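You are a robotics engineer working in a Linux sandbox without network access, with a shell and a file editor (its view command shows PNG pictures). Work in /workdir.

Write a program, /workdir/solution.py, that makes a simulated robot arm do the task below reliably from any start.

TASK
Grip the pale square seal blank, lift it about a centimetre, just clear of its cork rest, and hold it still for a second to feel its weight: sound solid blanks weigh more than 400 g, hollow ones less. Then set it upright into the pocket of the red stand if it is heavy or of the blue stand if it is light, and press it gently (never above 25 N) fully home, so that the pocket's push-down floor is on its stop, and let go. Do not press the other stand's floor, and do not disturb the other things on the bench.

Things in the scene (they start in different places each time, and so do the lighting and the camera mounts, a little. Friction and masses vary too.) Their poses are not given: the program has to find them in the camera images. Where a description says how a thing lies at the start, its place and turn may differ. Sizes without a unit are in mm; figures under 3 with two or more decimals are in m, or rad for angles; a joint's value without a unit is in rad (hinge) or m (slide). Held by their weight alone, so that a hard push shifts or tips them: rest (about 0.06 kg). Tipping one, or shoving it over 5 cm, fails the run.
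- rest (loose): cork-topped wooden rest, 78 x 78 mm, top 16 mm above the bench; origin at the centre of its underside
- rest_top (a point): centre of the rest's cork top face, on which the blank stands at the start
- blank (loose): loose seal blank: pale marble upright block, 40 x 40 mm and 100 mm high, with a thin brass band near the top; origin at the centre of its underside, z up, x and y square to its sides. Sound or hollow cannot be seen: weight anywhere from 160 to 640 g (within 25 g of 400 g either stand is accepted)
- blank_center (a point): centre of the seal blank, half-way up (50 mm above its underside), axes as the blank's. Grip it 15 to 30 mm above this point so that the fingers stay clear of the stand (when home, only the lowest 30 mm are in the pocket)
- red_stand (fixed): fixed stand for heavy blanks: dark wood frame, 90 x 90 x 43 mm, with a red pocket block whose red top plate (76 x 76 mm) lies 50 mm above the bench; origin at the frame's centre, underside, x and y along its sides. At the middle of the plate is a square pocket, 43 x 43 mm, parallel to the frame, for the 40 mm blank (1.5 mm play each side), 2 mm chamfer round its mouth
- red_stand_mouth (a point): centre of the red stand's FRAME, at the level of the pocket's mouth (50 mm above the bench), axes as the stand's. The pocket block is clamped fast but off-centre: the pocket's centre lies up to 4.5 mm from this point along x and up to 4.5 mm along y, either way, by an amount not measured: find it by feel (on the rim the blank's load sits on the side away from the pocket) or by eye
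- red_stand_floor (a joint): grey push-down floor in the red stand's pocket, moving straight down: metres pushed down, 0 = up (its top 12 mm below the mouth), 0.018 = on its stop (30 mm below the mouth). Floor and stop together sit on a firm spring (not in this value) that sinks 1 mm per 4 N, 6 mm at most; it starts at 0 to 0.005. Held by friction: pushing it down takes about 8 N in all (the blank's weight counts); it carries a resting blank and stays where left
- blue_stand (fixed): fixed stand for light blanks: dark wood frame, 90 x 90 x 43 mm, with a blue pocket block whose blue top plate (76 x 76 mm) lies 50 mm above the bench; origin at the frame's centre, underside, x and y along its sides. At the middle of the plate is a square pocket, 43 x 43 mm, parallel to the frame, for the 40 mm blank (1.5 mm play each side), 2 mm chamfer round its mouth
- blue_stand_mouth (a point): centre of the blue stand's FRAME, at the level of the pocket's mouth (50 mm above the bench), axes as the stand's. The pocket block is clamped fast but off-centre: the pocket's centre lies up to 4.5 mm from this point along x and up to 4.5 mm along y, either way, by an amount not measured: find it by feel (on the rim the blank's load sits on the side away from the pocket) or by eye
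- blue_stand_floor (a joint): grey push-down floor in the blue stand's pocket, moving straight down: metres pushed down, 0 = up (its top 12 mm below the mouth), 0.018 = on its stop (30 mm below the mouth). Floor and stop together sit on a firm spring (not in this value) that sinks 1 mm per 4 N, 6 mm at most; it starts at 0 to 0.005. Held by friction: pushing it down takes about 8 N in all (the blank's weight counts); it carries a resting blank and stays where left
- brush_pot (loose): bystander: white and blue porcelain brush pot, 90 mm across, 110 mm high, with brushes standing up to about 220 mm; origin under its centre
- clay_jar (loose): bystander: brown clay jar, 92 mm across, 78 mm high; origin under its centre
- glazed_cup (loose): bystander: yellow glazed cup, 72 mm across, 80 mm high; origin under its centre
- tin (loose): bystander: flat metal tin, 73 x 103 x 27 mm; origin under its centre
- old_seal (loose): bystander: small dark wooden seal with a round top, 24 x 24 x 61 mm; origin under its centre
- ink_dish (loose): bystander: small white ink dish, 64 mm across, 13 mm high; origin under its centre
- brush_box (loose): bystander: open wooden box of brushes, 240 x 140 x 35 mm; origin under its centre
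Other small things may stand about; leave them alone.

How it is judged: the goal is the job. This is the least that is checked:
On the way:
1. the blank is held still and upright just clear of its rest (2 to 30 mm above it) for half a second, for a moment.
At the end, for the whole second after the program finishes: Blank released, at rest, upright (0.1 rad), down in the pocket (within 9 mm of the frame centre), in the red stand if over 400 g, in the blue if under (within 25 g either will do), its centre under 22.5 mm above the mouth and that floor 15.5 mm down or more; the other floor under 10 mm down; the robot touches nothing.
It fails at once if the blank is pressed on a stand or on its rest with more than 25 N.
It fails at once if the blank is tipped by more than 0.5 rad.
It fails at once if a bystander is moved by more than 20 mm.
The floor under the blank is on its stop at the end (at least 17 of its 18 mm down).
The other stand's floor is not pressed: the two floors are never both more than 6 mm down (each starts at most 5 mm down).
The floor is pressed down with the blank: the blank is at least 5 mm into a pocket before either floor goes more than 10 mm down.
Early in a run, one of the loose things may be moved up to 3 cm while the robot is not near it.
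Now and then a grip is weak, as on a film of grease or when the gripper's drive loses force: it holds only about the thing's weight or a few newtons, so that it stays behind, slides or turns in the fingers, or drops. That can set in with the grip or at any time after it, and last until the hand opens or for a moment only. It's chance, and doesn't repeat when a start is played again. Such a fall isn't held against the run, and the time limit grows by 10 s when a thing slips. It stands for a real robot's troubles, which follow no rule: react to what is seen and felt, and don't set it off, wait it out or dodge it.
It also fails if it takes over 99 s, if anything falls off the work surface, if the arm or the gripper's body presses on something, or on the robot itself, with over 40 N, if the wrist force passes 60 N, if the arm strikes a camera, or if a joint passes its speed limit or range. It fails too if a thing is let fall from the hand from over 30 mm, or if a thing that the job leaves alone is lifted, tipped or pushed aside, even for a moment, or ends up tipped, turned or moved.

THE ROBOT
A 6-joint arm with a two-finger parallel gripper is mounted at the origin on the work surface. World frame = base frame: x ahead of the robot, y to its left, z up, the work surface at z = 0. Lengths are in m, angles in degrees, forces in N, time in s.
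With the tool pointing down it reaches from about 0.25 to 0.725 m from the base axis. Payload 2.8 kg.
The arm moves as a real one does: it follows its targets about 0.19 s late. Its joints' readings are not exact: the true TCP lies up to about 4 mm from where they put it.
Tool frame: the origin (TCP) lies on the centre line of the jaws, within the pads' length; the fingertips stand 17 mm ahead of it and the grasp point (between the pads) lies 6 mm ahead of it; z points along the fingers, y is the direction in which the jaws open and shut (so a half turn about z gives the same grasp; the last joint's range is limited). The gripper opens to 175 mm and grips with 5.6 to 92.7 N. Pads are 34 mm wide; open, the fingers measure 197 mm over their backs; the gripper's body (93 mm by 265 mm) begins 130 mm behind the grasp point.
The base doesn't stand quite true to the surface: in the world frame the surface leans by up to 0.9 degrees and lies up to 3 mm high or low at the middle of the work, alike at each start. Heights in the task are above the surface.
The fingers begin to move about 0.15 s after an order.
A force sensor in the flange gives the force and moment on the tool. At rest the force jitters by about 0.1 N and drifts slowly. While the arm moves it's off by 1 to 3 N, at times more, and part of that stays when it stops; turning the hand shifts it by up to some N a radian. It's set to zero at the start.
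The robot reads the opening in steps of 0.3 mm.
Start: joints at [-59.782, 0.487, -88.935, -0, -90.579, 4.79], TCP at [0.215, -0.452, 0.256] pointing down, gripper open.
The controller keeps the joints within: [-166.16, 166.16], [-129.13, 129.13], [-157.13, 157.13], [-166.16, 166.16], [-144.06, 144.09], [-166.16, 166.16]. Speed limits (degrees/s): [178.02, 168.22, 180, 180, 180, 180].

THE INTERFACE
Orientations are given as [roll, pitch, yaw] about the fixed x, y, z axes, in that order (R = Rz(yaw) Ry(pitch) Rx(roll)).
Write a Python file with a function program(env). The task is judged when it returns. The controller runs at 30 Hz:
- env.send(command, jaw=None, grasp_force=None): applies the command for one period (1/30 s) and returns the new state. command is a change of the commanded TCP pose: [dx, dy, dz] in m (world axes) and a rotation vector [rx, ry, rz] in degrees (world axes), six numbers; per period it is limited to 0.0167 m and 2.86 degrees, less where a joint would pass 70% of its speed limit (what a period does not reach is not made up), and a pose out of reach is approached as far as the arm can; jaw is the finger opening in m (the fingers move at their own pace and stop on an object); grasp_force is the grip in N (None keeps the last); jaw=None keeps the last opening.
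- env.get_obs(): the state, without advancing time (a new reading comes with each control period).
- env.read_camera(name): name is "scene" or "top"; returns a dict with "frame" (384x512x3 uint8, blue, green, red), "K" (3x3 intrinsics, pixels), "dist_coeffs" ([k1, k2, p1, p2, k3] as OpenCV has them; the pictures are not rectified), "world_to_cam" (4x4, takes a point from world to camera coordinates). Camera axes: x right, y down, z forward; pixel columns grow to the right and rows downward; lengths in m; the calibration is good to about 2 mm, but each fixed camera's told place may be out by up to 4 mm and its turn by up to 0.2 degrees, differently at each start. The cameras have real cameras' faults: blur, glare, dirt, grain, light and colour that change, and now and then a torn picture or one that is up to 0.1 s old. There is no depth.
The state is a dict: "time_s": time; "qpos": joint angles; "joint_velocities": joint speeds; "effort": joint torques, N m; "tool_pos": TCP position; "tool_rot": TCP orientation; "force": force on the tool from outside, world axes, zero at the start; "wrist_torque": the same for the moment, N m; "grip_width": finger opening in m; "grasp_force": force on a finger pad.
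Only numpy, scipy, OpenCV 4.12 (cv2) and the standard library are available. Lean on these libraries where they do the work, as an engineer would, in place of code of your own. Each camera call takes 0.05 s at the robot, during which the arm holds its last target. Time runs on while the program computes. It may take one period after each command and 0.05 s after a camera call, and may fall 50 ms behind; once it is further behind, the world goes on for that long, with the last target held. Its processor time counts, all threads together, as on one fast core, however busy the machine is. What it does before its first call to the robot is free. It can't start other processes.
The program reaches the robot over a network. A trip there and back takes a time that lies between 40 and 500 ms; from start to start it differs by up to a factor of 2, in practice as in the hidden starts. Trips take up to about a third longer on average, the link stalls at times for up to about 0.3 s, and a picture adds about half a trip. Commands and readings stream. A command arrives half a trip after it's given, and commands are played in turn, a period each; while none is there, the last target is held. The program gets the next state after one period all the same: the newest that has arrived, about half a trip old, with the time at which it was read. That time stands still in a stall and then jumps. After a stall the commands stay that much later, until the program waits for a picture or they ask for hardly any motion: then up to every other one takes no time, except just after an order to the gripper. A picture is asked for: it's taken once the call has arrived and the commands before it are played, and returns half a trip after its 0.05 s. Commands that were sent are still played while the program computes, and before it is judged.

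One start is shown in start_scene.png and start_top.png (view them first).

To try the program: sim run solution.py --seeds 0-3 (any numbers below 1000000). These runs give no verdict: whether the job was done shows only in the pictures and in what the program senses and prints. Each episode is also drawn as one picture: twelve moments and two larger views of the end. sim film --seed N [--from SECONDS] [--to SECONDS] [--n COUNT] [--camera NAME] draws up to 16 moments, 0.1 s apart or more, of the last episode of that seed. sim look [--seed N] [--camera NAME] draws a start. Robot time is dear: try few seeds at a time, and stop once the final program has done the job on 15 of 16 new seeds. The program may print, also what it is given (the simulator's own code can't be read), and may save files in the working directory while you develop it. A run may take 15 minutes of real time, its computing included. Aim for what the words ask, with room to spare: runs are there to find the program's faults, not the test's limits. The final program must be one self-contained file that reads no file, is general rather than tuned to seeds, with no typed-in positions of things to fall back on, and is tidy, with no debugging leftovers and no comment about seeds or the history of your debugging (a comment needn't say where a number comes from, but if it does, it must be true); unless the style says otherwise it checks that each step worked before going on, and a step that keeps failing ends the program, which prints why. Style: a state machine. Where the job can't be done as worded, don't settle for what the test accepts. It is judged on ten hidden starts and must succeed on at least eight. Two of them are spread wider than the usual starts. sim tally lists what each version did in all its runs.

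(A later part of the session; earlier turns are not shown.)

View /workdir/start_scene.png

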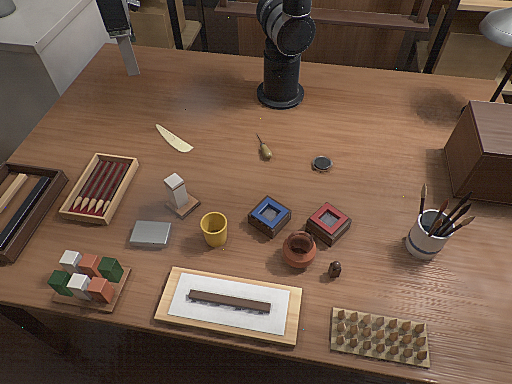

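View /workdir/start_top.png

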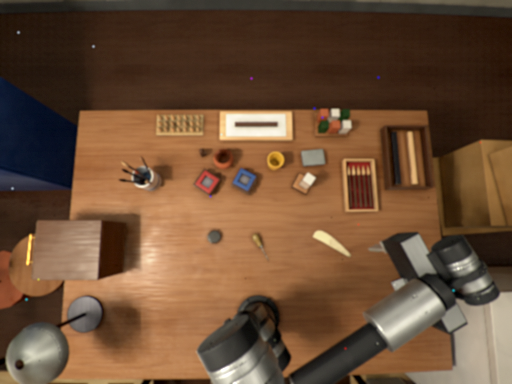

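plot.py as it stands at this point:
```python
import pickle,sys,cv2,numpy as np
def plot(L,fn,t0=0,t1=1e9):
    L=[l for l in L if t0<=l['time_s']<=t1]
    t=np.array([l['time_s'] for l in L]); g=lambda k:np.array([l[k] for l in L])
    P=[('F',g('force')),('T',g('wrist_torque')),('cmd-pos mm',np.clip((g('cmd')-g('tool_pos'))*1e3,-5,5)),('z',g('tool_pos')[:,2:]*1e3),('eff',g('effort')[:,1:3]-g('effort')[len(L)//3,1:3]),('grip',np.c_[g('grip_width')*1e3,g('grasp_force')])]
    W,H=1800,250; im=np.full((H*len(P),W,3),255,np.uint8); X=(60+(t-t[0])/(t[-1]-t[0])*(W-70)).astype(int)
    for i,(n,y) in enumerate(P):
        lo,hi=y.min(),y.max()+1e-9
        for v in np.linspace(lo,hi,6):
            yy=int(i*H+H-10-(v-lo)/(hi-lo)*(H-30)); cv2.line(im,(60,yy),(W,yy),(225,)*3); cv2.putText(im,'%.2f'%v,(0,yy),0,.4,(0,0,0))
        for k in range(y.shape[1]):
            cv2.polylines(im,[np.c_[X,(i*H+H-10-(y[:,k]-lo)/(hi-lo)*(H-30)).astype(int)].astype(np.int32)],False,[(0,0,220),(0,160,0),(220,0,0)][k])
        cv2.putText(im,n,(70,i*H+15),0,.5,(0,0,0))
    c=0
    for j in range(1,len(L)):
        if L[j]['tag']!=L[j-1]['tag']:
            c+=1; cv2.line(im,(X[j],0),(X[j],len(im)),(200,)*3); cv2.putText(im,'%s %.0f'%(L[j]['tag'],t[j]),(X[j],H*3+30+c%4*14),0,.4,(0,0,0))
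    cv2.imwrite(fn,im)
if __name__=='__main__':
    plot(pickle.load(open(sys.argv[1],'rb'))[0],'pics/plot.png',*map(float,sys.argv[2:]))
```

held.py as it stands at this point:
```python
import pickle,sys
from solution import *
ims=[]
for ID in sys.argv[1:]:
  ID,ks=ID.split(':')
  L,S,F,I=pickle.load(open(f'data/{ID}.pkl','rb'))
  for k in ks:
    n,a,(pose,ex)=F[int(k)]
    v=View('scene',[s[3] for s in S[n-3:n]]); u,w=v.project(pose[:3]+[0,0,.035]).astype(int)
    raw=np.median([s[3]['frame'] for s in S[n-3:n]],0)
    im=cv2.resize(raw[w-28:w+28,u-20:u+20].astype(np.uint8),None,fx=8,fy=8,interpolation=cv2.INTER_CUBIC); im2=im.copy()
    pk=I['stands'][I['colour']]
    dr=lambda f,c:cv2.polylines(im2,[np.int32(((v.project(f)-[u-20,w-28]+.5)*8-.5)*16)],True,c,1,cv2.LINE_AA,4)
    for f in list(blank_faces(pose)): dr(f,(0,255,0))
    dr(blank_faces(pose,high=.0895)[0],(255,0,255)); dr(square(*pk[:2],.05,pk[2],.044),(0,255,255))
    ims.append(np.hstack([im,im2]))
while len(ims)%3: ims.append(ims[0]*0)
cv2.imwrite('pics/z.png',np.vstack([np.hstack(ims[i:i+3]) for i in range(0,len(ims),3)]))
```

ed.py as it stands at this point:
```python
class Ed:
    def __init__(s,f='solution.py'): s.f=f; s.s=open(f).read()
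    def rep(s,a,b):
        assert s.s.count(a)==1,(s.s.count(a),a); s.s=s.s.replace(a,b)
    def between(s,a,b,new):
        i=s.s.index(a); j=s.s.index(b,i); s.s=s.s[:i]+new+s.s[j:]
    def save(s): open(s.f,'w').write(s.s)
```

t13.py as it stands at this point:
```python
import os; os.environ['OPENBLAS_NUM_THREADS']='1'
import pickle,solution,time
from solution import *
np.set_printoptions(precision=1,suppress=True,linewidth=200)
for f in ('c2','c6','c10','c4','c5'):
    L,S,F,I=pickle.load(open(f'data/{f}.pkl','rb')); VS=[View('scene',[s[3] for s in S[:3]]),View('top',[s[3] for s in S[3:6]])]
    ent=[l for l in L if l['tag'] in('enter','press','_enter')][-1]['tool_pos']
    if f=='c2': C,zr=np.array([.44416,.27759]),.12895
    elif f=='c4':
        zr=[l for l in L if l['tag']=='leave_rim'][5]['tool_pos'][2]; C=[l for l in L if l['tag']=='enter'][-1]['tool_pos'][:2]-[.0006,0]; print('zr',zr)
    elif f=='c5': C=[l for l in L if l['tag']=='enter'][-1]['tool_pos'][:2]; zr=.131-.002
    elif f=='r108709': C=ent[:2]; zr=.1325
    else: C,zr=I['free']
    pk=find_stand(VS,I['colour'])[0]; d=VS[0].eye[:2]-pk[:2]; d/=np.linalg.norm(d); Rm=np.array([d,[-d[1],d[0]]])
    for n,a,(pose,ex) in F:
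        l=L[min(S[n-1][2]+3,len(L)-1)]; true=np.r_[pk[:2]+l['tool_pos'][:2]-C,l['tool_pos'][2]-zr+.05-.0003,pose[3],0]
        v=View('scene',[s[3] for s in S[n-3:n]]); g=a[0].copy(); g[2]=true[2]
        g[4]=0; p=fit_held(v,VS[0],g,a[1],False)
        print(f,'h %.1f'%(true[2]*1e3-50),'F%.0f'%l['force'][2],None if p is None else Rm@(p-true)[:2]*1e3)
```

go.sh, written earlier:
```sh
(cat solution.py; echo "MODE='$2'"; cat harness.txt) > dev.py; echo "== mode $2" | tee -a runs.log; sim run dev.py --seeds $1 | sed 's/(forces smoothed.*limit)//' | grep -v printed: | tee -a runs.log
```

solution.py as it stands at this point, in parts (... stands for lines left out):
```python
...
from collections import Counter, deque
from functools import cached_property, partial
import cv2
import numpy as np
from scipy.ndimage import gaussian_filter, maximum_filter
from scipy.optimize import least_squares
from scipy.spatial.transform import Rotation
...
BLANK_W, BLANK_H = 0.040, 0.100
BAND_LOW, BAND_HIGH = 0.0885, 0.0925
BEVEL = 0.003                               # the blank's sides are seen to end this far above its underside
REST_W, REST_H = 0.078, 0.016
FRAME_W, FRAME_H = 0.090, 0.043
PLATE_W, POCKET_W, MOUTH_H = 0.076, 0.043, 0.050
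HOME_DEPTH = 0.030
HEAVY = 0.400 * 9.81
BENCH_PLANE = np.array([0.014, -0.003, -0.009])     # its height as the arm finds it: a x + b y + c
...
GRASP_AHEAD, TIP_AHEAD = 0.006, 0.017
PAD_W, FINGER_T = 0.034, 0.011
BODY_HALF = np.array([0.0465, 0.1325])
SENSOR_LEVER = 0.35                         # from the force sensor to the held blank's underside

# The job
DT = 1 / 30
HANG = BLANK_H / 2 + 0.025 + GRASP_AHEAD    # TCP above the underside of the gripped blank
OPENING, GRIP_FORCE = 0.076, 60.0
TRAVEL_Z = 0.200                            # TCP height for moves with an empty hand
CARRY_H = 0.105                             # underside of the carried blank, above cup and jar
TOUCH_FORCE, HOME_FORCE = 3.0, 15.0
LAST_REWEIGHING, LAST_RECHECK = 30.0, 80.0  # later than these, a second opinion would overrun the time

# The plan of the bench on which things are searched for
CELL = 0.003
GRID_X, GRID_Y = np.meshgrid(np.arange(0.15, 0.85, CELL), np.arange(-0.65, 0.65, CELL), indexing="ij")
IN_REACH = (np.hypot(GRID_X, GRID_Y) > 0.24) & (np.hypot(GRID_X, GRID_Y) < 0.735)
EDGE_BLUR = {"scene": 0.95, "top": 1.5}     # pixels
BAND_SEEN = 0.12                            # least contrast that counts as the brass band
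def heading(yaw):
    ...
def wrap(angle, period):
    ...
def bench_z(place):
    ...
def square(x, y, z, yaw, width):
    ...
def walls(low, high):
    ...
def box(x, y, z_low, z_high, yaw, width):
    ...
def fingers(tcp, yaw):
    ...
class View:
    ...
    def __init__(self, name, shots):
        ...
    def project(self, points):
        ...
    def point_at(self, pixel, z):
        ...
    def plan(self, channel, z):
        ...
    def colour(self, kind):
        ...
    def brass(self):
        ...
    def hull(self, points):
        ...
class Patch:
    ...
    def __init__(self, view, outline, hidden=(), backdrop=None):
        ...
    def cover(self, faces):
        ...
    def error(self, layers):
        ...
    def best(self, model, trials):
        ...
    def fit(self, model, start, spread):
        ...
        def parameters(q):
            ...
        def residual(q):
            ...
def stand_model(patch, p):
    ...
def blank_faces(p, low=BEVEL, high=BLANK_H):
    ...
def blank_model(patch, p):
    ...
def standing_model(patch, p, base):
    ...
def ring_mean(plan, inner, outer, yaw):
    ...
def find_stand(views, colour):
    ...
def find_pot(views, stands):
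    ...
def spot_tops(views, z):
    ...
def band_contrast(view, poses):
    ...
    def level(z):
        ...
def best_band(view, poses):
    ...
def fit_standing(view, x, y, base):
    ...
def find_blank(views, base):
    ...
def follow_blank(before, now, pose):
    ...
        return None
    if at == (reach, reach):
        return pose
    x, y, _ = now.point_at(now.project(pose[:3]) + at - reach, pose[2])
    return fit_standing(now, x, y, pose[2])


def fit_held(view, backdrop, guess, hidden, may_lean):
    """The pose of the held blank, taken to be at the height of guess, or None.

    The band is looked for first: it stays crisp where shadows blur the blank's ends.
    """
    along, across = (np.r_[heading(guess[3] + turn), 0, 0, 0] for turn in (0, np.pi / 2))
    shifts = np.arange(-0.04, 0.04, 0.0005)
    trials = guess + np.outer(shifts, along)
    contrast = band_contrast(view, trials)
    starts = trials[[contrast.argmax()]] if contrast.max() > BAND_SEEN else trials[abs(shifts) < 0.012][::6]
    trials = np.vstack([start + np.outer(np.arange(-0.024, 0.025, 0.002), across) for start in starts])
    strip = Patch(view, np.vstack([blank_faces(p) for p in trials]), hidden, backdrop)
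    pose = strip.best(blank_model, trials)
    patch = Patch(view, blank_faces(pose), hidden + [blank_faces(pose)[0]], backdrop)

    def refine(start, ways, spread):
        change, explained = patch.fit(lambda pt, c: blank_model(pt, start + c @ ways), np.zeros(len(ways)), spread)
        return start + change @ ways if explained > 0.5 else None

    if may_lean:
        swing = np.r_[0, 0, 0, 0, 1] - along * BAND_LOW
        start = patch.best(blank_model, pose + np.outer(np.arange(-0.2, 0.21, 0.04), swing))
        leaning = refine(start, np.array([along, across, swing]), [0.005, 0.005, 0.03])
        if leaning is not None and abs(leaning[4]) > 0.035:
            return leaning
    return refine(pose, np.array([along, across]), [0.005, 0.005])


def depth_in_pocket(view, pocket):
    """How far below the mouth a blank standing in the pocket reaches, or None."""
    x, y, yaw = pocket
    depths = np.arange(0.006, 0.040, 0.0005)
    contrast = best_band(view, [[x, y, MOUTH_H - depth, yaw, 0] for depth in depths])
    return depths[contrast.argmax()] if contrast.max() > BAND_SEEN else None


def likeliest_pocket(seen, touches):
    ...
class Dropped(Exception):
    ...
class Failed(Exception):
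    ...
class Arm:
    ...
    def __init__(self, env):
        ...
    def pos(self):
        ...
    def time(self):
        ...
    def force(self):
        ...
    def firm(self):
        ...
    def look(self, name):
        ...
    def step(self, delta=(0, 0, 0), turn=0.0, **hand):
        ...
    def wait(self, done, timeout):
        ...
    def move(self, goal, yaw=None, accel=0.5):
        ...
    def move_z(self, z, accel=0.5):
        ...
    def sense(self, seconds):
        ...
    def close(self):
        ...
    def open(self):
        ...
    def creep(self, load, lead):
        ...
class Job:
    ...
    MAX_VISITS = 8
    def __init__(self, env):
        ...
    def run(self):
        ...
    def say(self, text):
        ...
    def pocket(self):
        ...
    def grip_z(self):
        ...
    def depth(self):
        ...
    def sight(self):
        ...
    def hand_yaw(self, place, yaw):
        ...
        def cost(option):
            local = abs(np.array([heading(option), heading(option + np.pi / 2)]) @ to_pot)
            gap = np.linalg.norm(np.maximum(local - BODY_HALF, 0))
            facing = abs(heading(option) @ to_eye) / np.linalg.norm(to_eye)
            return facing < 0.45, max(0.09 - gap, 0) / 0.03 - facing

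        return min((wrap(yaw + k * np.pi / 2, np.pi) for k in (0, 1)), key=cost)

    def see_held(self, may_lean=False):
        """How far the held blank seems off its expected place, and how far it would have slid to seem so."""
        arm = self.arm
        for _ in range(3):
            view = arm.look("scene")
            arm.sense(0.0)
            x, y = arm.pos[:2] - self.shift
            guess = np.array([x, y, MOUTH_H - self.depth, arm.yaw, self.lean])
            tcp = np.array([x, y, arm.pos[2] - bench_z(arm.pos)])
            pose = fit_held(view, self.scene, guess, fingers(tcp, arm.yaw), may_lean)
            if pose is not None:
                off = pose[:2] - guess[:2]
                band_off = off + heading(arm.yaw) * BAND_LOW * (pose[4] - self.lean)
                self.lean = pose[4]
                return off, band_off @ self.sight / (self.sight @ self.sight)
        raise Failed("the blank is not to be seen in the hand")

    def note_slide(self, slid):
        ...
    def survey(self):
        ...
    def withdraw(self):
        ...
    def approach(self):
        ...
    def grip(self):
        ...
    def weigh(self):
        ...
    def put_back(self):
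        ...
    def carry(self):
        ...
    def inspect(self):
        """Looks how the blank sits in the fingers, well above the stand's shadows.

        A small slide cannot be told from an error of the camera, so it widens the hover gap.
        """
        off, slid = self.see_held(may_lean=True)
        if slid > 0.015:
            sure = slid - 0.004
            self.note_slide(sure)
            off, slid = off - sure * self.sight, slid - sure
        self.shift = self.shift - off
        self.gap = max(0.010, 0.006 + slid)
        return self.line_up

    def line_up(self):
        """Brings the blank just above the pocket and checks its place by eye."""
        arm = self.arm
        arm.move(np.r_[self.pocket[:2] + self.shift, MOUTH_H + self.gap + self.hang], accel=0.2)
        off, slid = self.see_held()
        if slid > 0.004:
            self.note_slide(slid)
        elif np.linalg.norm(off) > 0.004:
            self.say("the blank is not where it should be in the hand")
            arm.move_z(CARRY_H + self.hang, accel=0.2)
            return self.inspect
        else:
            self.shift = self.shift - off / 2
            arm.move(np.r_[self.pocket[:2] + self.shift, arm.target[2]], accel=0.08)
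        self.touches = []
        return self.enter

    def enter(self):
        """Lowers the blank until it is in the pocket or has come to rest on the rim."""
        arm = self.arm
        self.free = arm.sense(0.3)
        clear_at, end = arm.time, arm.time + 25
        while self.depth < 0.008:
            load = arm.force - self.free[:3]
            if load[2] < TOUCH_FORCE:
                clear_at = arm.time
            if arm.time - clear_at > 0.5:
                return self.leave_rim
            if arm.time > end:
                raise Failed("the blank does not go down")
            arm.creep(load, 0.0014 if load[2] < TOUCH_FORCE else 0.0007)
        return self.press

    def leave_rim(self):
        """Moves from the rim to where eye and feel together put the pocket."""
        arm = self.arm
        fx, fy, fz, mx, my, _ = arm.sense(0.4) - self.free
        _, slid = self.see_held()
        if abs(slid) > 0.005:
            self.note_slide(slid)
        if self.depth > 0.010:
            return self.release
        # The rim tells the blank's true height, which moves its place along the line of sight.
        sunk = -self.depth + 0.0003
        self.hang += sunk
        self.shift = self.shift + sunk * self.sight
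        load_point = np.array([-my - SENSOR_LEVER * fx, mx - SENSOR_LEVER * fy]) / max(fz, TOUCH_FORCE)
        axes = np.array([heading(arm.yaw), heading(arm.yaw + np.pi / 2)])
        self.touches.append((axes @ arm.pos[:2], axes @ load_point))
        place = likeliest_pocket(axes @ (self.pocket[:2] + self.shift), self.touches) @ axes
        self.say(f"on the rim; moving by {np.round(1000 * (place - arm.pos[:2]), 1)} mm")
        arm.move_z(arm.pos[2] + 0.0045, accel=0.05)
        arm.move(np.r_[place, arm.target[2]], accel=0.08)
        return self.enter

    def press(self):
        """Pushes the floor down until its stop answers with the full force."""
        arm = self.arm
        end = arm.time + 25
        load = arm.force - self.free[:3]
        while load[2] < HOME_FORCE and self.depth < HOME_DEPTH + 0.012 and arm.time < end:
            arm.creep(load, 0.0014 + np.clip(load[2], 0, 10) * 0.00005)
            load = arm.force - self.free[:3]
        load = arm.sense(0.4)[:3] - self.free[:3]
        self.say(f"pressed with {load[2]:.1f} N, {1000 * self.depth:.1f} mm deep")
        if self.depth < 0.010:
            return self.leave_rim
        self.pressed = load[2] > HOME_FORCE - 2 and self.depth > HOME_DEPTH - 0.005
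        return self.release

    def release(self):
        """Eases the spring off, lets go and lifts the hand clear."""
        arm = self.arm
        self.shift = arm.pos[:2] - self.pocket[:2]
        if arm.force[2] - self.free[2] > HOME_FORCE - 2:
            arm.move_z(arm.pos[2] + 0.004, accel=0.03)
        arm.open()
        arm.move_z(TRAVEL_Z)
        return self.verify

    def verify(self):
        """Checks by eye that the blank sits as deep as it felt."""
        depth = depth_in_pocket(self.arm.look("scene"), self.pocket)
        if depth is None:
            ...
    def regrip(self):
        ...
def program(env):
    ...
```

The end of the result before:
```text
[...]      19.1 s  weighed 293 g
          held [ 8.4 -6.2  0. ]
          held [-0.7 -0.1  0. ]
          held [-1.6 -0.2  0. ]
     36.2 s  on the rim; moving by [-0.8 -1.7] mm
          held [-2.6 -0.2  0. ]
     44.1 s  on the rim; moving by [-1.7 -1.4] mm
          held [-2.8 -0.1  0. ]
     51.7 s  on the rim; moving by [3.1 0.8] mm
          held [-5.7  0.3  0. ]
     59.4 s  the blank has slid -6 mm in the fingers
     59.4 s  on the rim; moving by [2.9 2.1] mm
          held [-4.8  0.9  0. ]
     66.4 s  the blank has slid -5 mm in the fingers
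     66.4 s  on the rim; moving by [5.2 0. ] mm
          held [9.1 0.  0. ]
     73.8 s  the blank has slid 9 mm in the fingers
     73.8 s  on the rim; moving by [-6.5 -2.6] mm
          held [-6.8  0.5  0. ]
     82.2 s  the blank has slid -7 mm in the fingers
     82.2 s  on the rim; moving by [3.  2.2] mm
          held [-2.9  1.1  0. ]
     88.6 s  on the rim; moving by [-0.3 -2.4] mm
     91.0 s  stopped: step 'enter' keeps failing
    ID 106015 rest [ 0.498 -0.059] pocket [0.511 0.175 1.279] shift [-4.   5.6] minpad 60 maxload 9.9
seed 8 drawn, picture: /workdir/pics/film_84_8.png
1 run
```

```bash
cd /workdir; python3 plot.py data/r117148.pkl 28 66; cp pics/plot.png pics/p1.png; python3 plot.py data/r106015.pkl 28 92; cat > t19.py <<'E'
import pickle,itertools,sys
from solution import *
np.set_printoptions(precision=2,suppress=True,linewidth=200)
L,S,F,I=pickle.load(open(sys.argv[1],'rb'))
G=[(t,list(g)) for t,g in itertools.groupby(L,lambda l:l['tag'])]
p0=None
for (t,g),(t2,w) in zip(G,G[1:]):
    if t2=='leave_rim':
        m=lambda s:np.mean([np.r_[l['force'],l['wrist_torque']] for l in s],0)
        f=m(w[6:18])-m(g[6:15]); y=np.radians(w[0]['tool_rot'][2]); A=np.array([heading(y),heading(y+np.pi/2)])
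        if p0 is None: p0=w[10]['tool_pos']
        lp=np.array([-f[4]-.35*f[0],f[3]-.35*f[1]])/f[2]
        print(A@(w[10]['tool_pos']-p0)[:2]*1e3,'z %.2f'%(w[10]['tool_pos'][2]*1e3),'F',A@f[:2],f[2].round(1),'T',A@f[3:5],f[5].round(3),'load pt',A@lp*1e3, 'yaw',np.degrees(y).round())
E
python3 t19.py data/r106015.pkl;python3 t19.py data/r117148.pkl
```

View /workdir/pics/p1.png

View /workdir/pics/plot.png

```text
[0. 0.] z 128.30 F [-0.21 -1.31] 9.1 T [-0.32  0.1 ] 0.006 load pt [-3.24 15.92] yaw -17.0
[-0.09 -1.76] z 127.57 F [0.91 0.03] 8.1 T [ 0.09 -0.22] -0.005 load pt [-12.61   9.63] yaw -17.0
[-0.8 -3.6] z 127.23 F [ 0.89 -0.  ] 8.6 T [ 0.07 -0.24] -0.001 load pt [-8.42  7.93] yaw -17.0
[ 2.36 -1.89] z 126.81 F [ 1.61 -0.11] 7.8 T [ 0.07 -0.29] -0.009 load pt [-34.61  14.41] yaw -17.0
[4.77 1.09] z 128.18 F [-0.92 -0.09] 8.9 T [0.06 0.3 ] 0.022 load pt [2.26 9.65] yaw -17.0
[10.03  2.65] z 128.51 F [-0.85 -0.53] 9.4 T [-0.17  0.27] -0.006 load pt [3.46 1.2 ] yaw -17.0
[ 4.78 -1.69] z 126.01 F [1.34 0.09] 7.8 T [ 0.09 -0.3 ] -0.008 load pt [-21.22   8.13] yaw -17.0
[7.08 1.33] z 128.09 F [-0.96 -0.38] 8.5 T [0.09 0.22] 0.028 load pt [13.98 26.68] yaw -17.0
[0. 0.] z 125.83 F [-0.09  0.43] 5.8 T [0.19 0.02] 0.003 load pt [1.31 6.16] yaw -31.0
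[-2.13 -0.87] z 125.54 F [-0.46 -0.38] 6.8 T [-0.07  0.09] -0.002 load pt [11.02  8.83] yaw -31.0
[-1.95 -2.39] z 126.16 F [-0.47  0.37] 4.3 T [0.1  0.15] -0.002 load pt [ 2.91 -7.71] yaw -31.0
```

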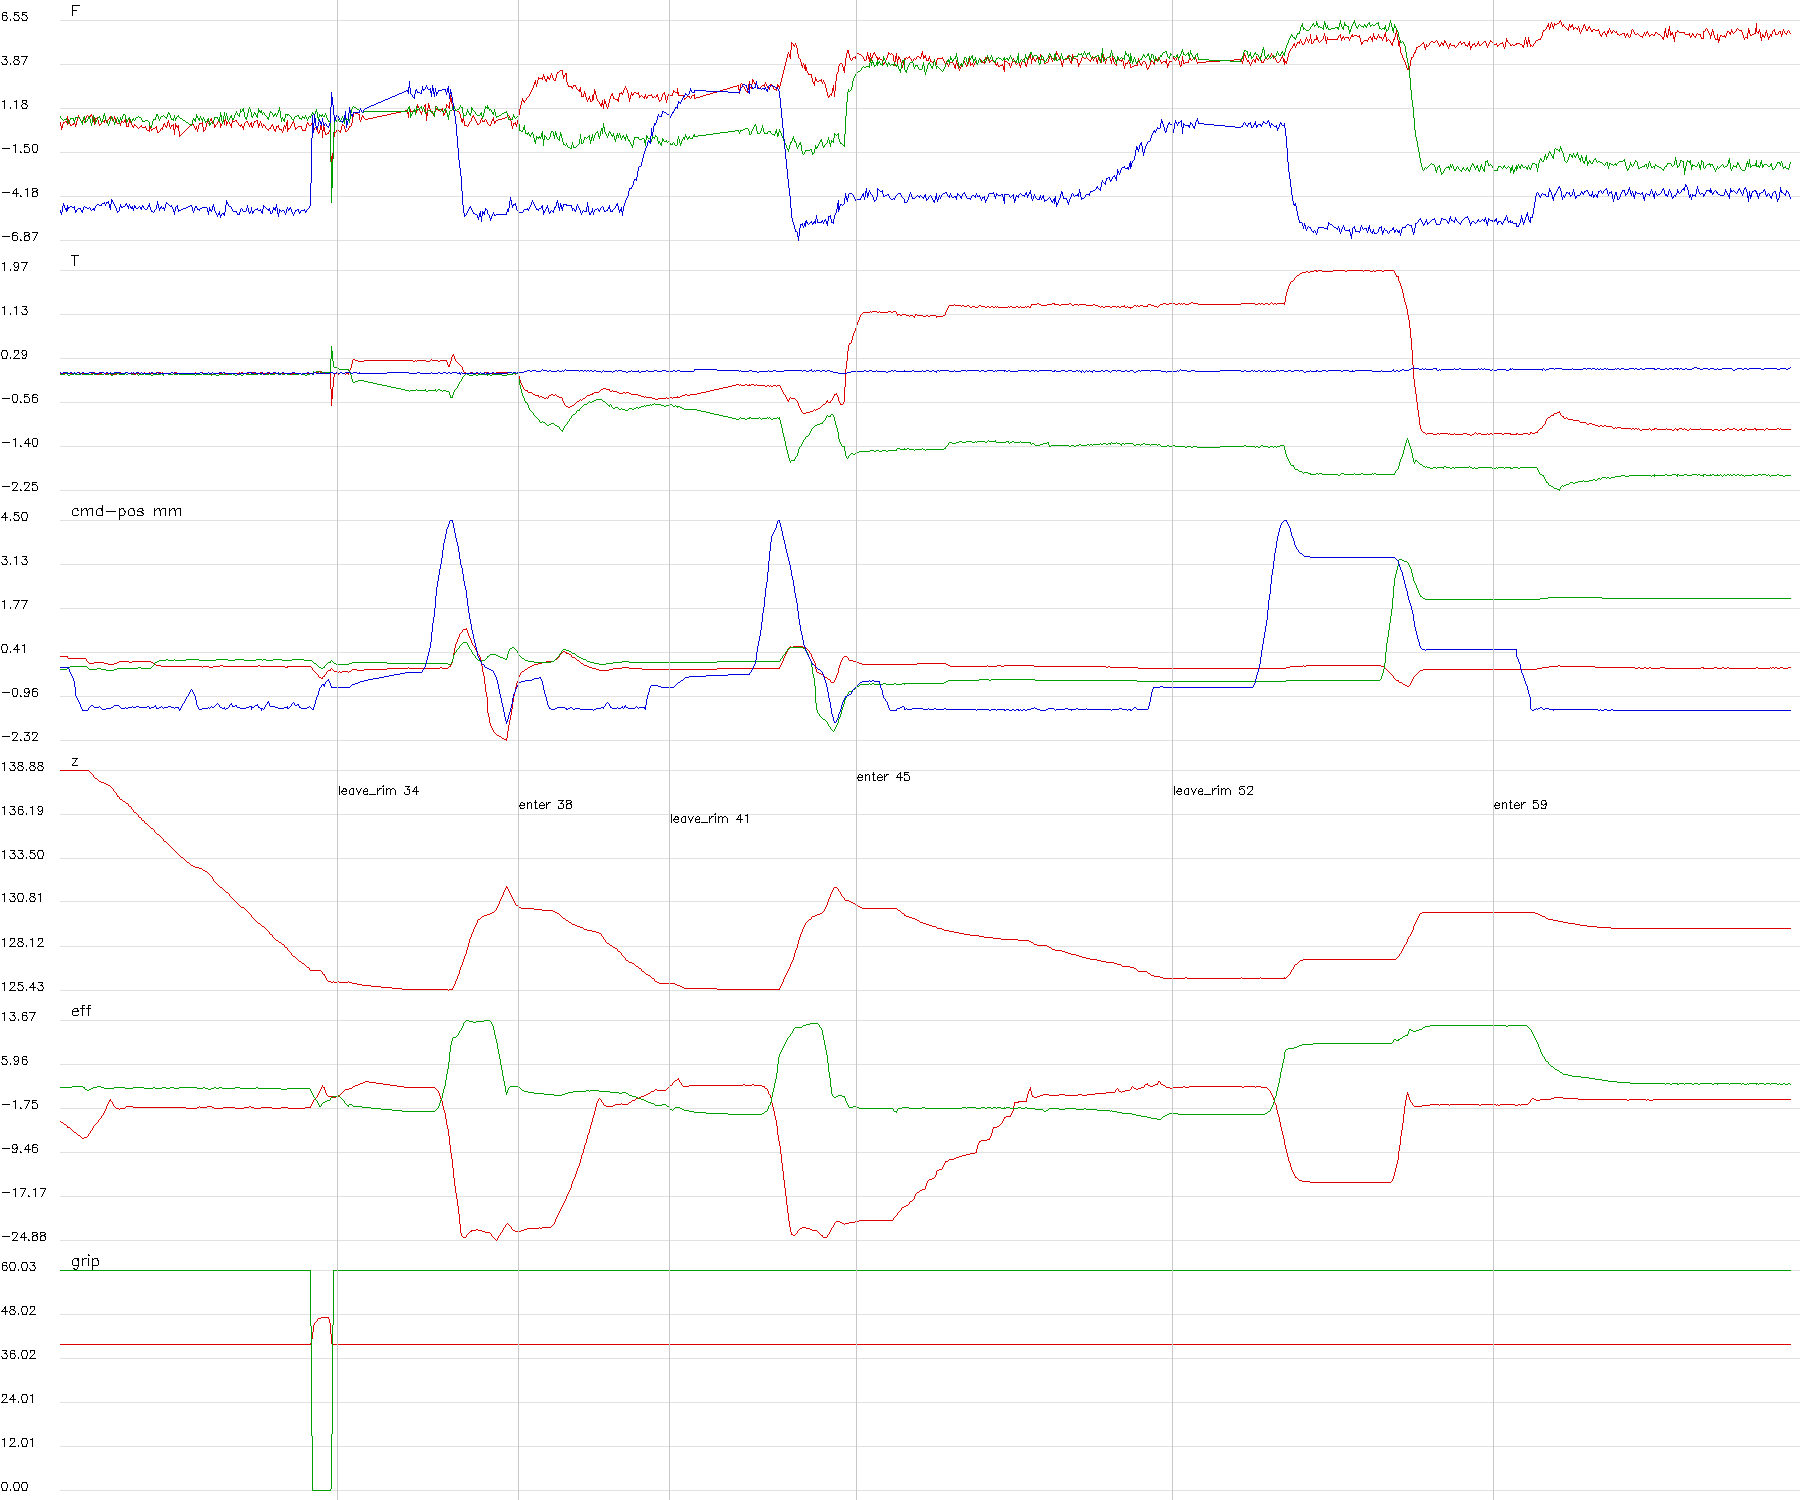

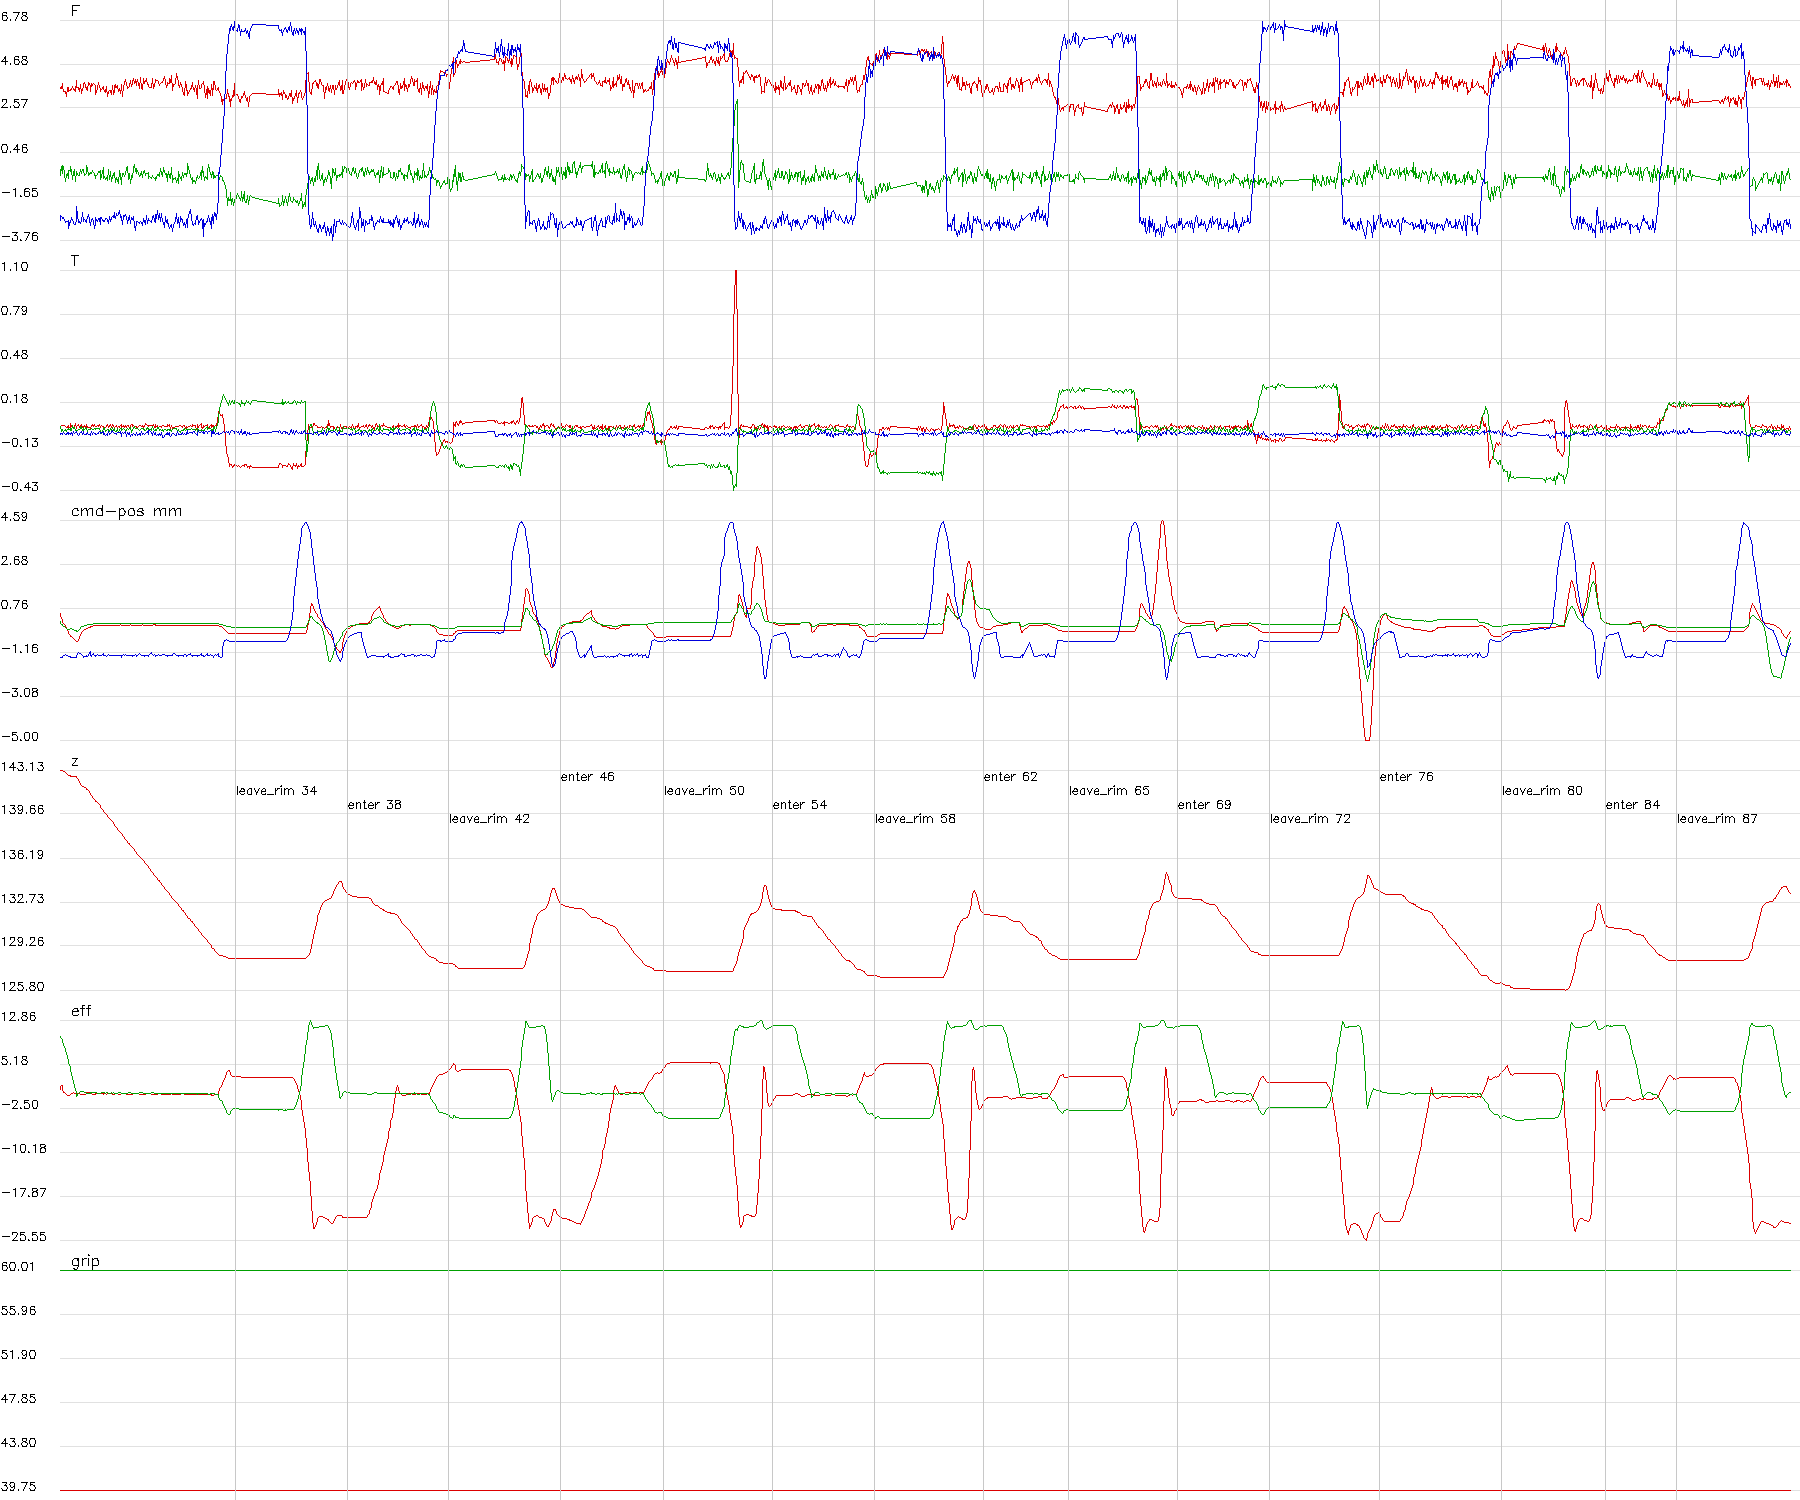

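```bash
cd /workdir; python3 held.py r106015:1234567 r117148:12
```

View /workdir/pics/z.png

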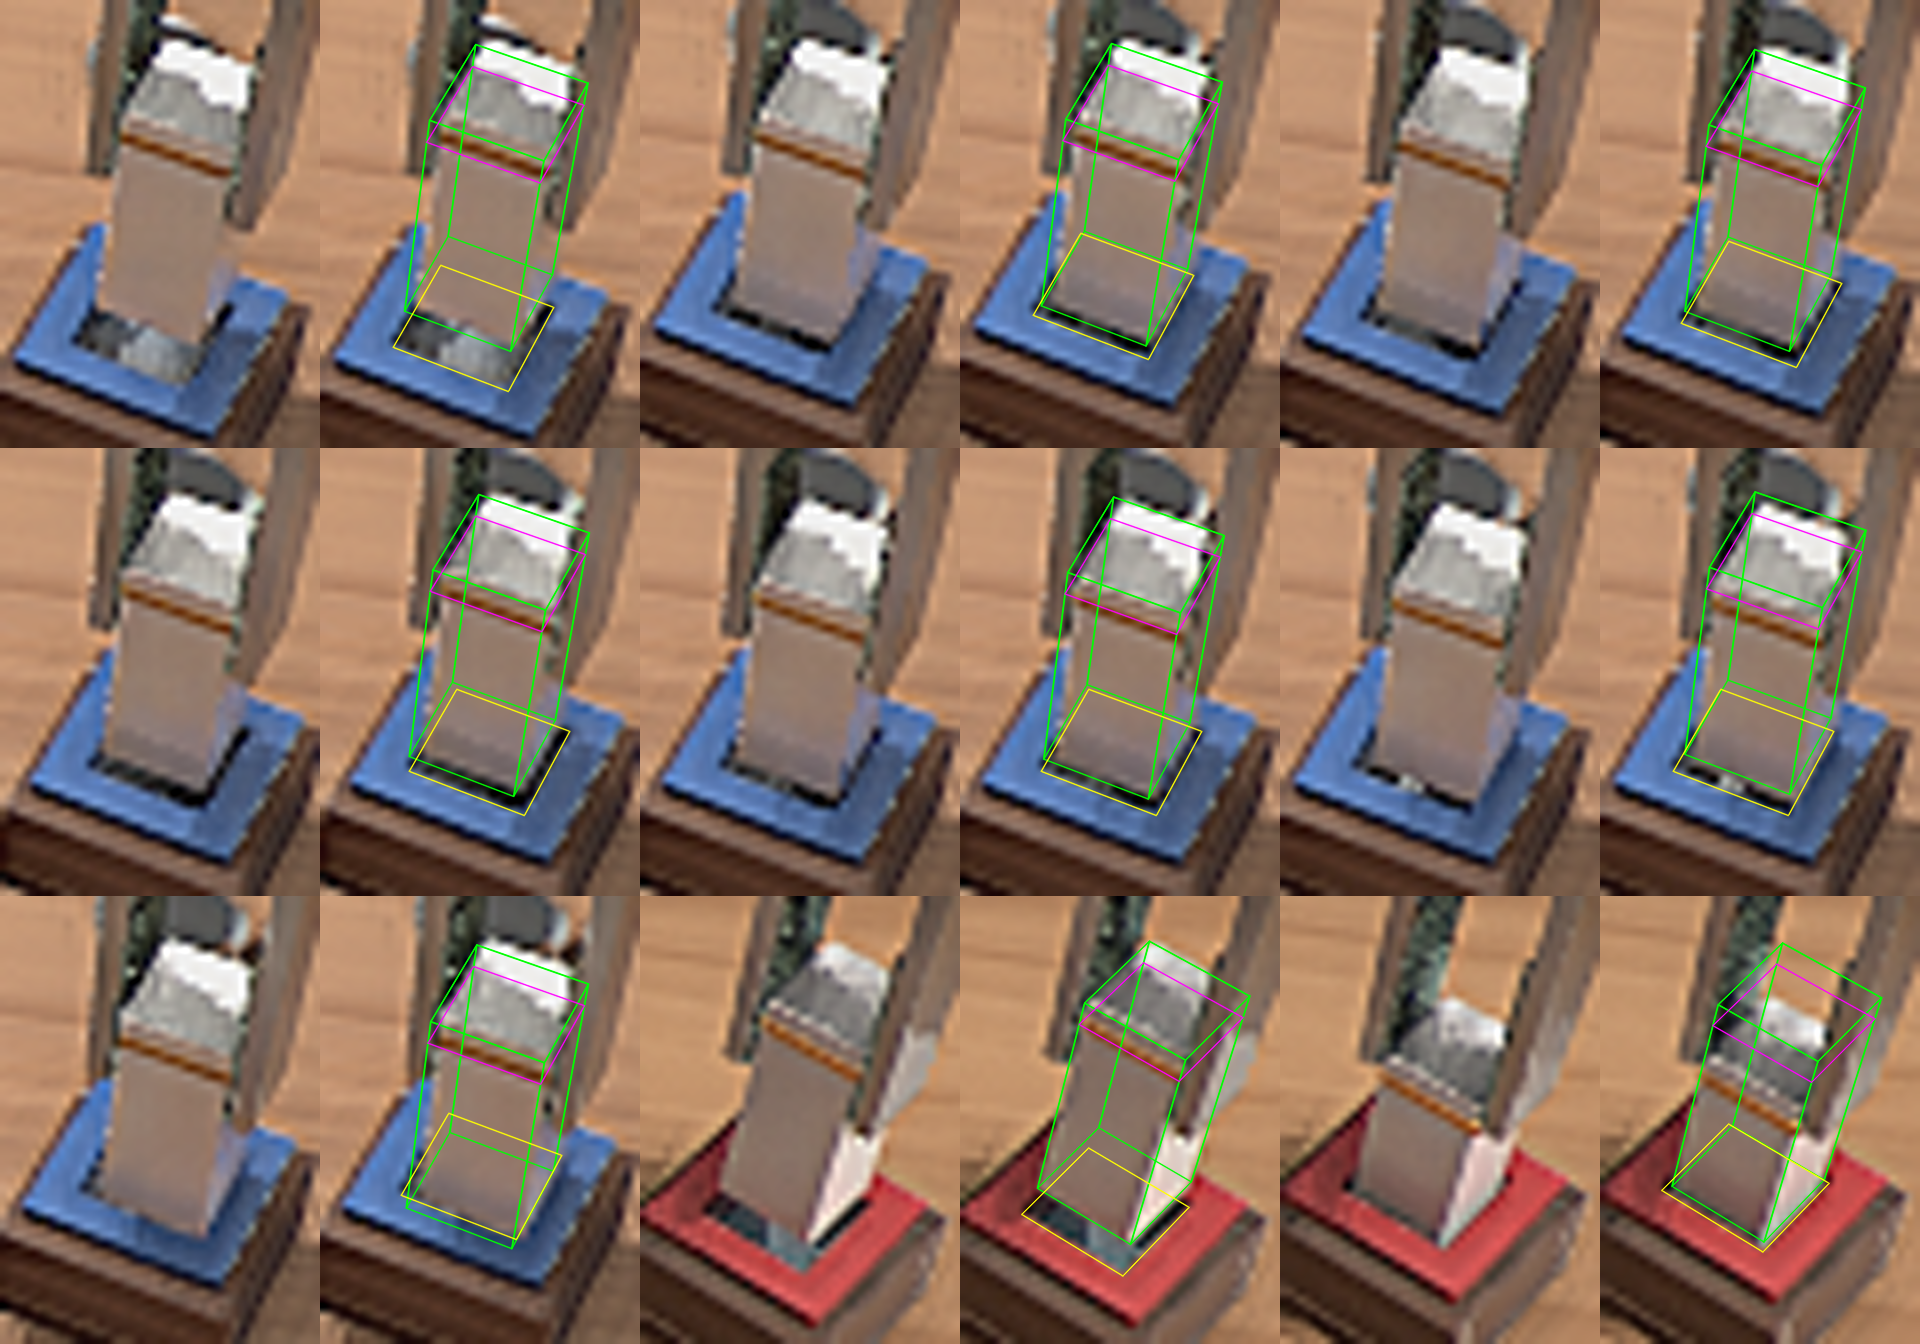

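```bash
cd /workdir; python3 - <<'E'
from ed import Ed
e=Ed()
e.rep("0.076, 60.0","0.076, 80.0")
e.between("def fit_held","def depth_in_pocket",'''def fit_held(view, backdrop, guess, hidden, least_lean):
    """The pose of the held blank, taken to be at the height of guess, or None.

    The band is looked for first: it stays crisp where shadows blur the blank's ends.
    A lean that differs from the guess by less than least_lean is put down to noise.
    """
    along, across = (np.r_[heading(guess[3] + turn), 0, 0, 0] for turn in (0, np.pi / 2))
    sight = view.eye[:2] - guess[:2]
    shifts = np.arange(-0.02, 0.04, 0.0005)
    trials = guess + np.outer(shifts, np.r_[sight / np.linalg.norm(sight), 0, 0, 0])
    contrast = band_contrast(view, trials)
    starts = trials[[contrast.argmax()]] if contrast.max() > BAND_SEEN else trials[abs(shifts) < 0.012][::6]
    trials = np.vstack([start + np.outer(np.arange(-0.02, 0.021, 0.002), across) for start in starts])
    strip = Patch(view, np.vstack([blank_faces(p) for p in trials]), hidden, backdrop)
    pose = strip.best(blank_model, trials)
    patch = Patch(view, blank_faces(pose), hidden + [blank_faces(pose)[0]], backdrop)

    def refine(start, ways, spread):
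        change, explained = patch.fit(lambda pt, c: blank_model(pt, start + c @ ways), np.zeros(len(ways)), spread)
        return start + change @ ways if explained > 0.5 and np.linalg.norm(change[:2]) < 0.004 else None

    swing = np.r_[0, 0, 0, 0, 1] - along * BAND_LOW
    start = patch.best(blank_model, pose + np.outer(np.arange(-0.2, 0.21, 0.02), swing))
    leaning = refine(start, np.array([along, across, swing]), [0.005, 0.005, 0.03])
    if leaning is not None and abs(leaning[4] - guess[4]) > least_lean:
        return leaning
    fitted = refine(pose, np.array([along, across]), [0.005, 0.005])
    return pose if fitted is None and contrast.max() > BAND_SEEN else fitted


''')
e.rep("def see_held(self, may_lean=False):","def see_held(self, least_lean):")
e.rep("fingers(tcp, arm.yaw), may_lean)","fingers(tcp, arm.yaw), least_lean)")
e.rep("self.see_held(may_lean=True)","self.see_held(least_lean=0.035)")
e.rep('''        self.gap = max(0.010, 0.006 + slid)
''','''        self.gap = max(HOVER_GAP, 0.006 + slid)
        self.touches = []
''')
e.rep("TOUCH_FORCE, HOME_FORCE =","HOVER_GAP = 0.010                           # blank above the mouth while it is looked at\nTOUCH_FORCE, HOME_FORCE =")
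e.between("    def line_up","    def release",'''    def line_up(self):
        """Brings the blank just above the pocket and checks its place by eye."""
        arm = self.arm
        arm.move(np.r_[self.pocket[:2] + self.shift, MOUTH_H + self.gap + self.hang], accel=0.2)
        off, slid = self.see_held(least_lean=np.inf)
        if slid > 0.004:
            self.note_slide(slid)
        elif np.linalg.norm(off) > 0.004:
            self.say("the blank is not where it should be in the hand")
            arm.move_z(CARRY_H + self.hang, accel=0.2)
            return self.inspect
        else:
            self.shift = self.shift - off / 2
            arm.move(np.r_[self.pocket[:2] + self.shift, arm.target[2]], accel=0.08)
        return self.enter

    def enter(self):
        """Lowers the blank until it is in the pocket or has come to rest on the rim."""
        arm = self.arm
        self.free = arm.sense(0.3)
        clear_at, end = arm.time, arm.time + 25
        while self.depth < 0.008:
            load = arm.force - self.free[:3]
            if load[2] < TOUCH_FORCE:
                clear_at = arm.time
            if arm.time - clear_at > 0.3:
                return self.leave_rim
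            if arm.time > end:
                raise Failed("the blank does not go down")
            lead = 0.0011 if abs(self.depth + 0.001) < 0.002 else 0.0014
            arm.creep(load, lead if load[2] < TOUCH_FORCE else 0.0006)
        return self.press

    def leave_rim(self):
        """Lifts off the rim and moves to where eye and feel together put the pocket.

        A touch can turn the blank in the fingers, so it is looked at afresh each time.
        """
        arm = self.arm
        fx, fy, fz, mx, my, _ = arm.sense(0.25) - self.free
        load_point = np.array([-my - SENSOR_LEVER * fx, mx - SENSOR_LEVER * fy]) / max(fz, TOUCH_FORCE)
        touched = arm.pos
        arm.move_z(touched[2] + HOVER_GAP, accel=0.1)
        off, slid = self.see_held(least_lean=0.017)
        if slid > 0.005:
            self.note_slide(slid)
            off = off - slid * self.sight
        if self.depth > 0:          # that was the floor, not the rim
            return self.enter if arm.firm else self.release
        if not self.touches:        # the rim tells the blank's height, and so its place along the line of sight
            sunk = touched[2] - MOUTH_H - self.hang
            self.hang += sunk
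            self.shift = self.shift + sunk * self.sight
        axes = np.array([heading(arm.yaw), heading(arm.yaw + np.pi / 2)])
        self.touches.append((axes @ (touched[:2] - self.shift), axes @ load_point))
        self.shift = self.shift - 0.7 * off
        place = likeliest_pocket(axes @ self.pocket[:2], self.touches) @ axes + self.shift
        self.say(f"on the rim; moving by {np.round(1000 * (place - arm.pos[:2]), 1)} mm")
        arm.move(np.r_[place, min(arm.target[2], MOUTH_H + 0.005 + self.hang)], accel=0.08)
        return self.enter

    def press(self):
        """Pushes the floor down until its stop answers with the full force."""
        arm = self.arm
        end = arm.time + 25
        load = arm.force - self.free[:3]
        while load[2] < HOME_FORCE and self.depth < HOME_DEPTH + 0.012 and arm.time < end:
            if self.depth > 0.012 and not arm.firm:
                break
            arm.creep(load, 0.0014 + np.clip(load[2], 0, 10) * 0.00005)
            load = arm.force - self.free[:3]
        load = arm.sense(0.4)[:3] - self.free[:3]
        self.say(f"pressed with {load[2]:.1f} N, {1000 * self.depth:.1f} mm deep")
        if self.depth < 0.010:
            return self.leave_rim
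        self.pressed = load[2] > HOME_FORCE - 2 and self.depth > HOME_DEPTH - 0.005
        return self.release

''')
e.save()
h=Ed('harness.txt')
h.rep("r=r+[.003,-.003,0,0,0]","r=r+[.003,-.003,0,0,0]*np.array(1)")
h.rep("        r=_f(*a)\n","        if MODE=='miss': a=(*a[:2],a[2]-[.003,-.003,0,0,0],*a[3:])\n        r=_f(*a)\n")
h.save()
E
sed -i "s/a\[1\],False)/a[1],np.inf)/" t13.py; python3 t13.py | grep -v "h -0" | head -30 | paste - - - ; sh go.sh 2 dropenter; sh go.sh 8,7 miss
```

```text
c2 h 57.0 F-5 [ 0.5 -1. ]	c2 h 14.0 F-5 [ 0.2 -0.5]	c2 h 13.7 F-6 [ 0.2 -0.6]
c6 h 54.1 F-5 [-0.6 -0. ]	c6 h 11.1 F-4 [-1.7 -0.5]	c6 h 5.1 F-5 [-1.3 -0.4]
c6 h 12.6 F-6 [-1.3 -0.8]	c6 h 20.1 F-5 [-0.7 -0.9]	c6 h 5.0 F-5 [-1.8 -0.6]
c10 h 49.2 F-6 [ 0.7 -0.9]	c10 h 6.1 F-6 [-0.5 -1.4]	c10 h 6.4 F-6 [-0.1 -1.3]
c10 h 13.8 F-6 [-0.  -1.2]	c10 h 21.3 F-6 [ 0.3 -1.4]	c10 h 5.0 F-7 [-1.  -0.9]
zr 0.12876584934546825	c4 h 60.0 F-2 [ 1.  -0.7]	c4 h 17.0 F-2 [ 0.7 -0.3]
c5 h 55.0 F-2 [-0.8  0.4]	c5 h 12.0 F-2 [-0.4  0.3]	
== mode dropenter
seed 2: ran (52.7 s, 1.89 s of it while the program computed)
  peaks : {'wrist_N': 11.75, 'joint_speed': 0.36}
     19.1 s  weighed 528 g
          held [ 4.9 -2.   0. ]
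          held [-0.1  0.6  0. ]
          held [25.2 -5.7  0. ]
     36.6 s  the blank has slid 26 mm in the fingers
     45.2 s  pressed with 17.3 N, 33.0 mm deep
     51.2 s  the blank is home in the red stand, seen 32.0 mm deep
    ID 117148 rest [ 0.478 -0.086] pocket [0.451 0.279 1.038] shift [-5.6 -0.9] minpad 0 maxload 17.8
seed 2 drawn, picture: /workdir/pics/film_85_2.png
1 run
== mode miss
seed 8: ran (78.13 s, 2.38 s of it while the program computed)
  peaks : {'wrist_N': 14.19, 'joint_speed': 0.33}
     19.6 s  weighed 312 g
          held [11.4 -9.2  0. ]
          held [ 2.4 -3.   0. ]
          held [ 2.3 -3.1  0. ]
     37.8 s  on the rim; moving by [-0.2 -1.5] mm
          held [ 2.6 -2.9  0. ]
     45.7 s  on the rim; moving by [2.9 0.9] mm
          held [ 3.5 -3.   0. ]
     53.6 s  on the rim; moving by [-0.9 -1.9] mm
     70.6 s  pressed with 16.8 N, 34.2 mm deep
     76.7 s  the blank is home in the blue stand, seen 29.5 mm deep
    ID 106015 rest [ 0.498 -0.059] pocket [0.511 0.175 1.279] shift [-9.7  2.8] minpad 80 maxload 17.4
seed 7: ran (83.53 s, 1.72 s of it while the program computed)
  peaks : {'wrist_N': 14.71, 'joint_speed': 0.33}
     17.0 s  the grip is weak
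     30.2 s  weighed 206 g
          held [ 4.8 -8.9  0. ]
          held [ 2.4 -3.5  0. ]
          held [ 2.7 -3.1  0. ]
     48.0 s  on the rim; moving by [-0.6 -1.5] mm
          held [ 2.8 -3.   0. ]
     56.0 s  on the rim; moving by [2.7 0.9] mm
     75.7 s  pressed with 16.1 N, 34.0 mm deep
     82.0 s  the blank is home in the blue stand, seen 28.5 mm deep
    ID 102254 rest [ 0.445 -0.262] pocket [0.494 0.045 1.302] shift [-1.9  3.4] minpad 18 maxload 16.8
seed 7 drawn, picture: /workdir/pics/film_87_7.png
seed 8 drawn, picture: /workdir/pics/film_87_8.png
2 run
```

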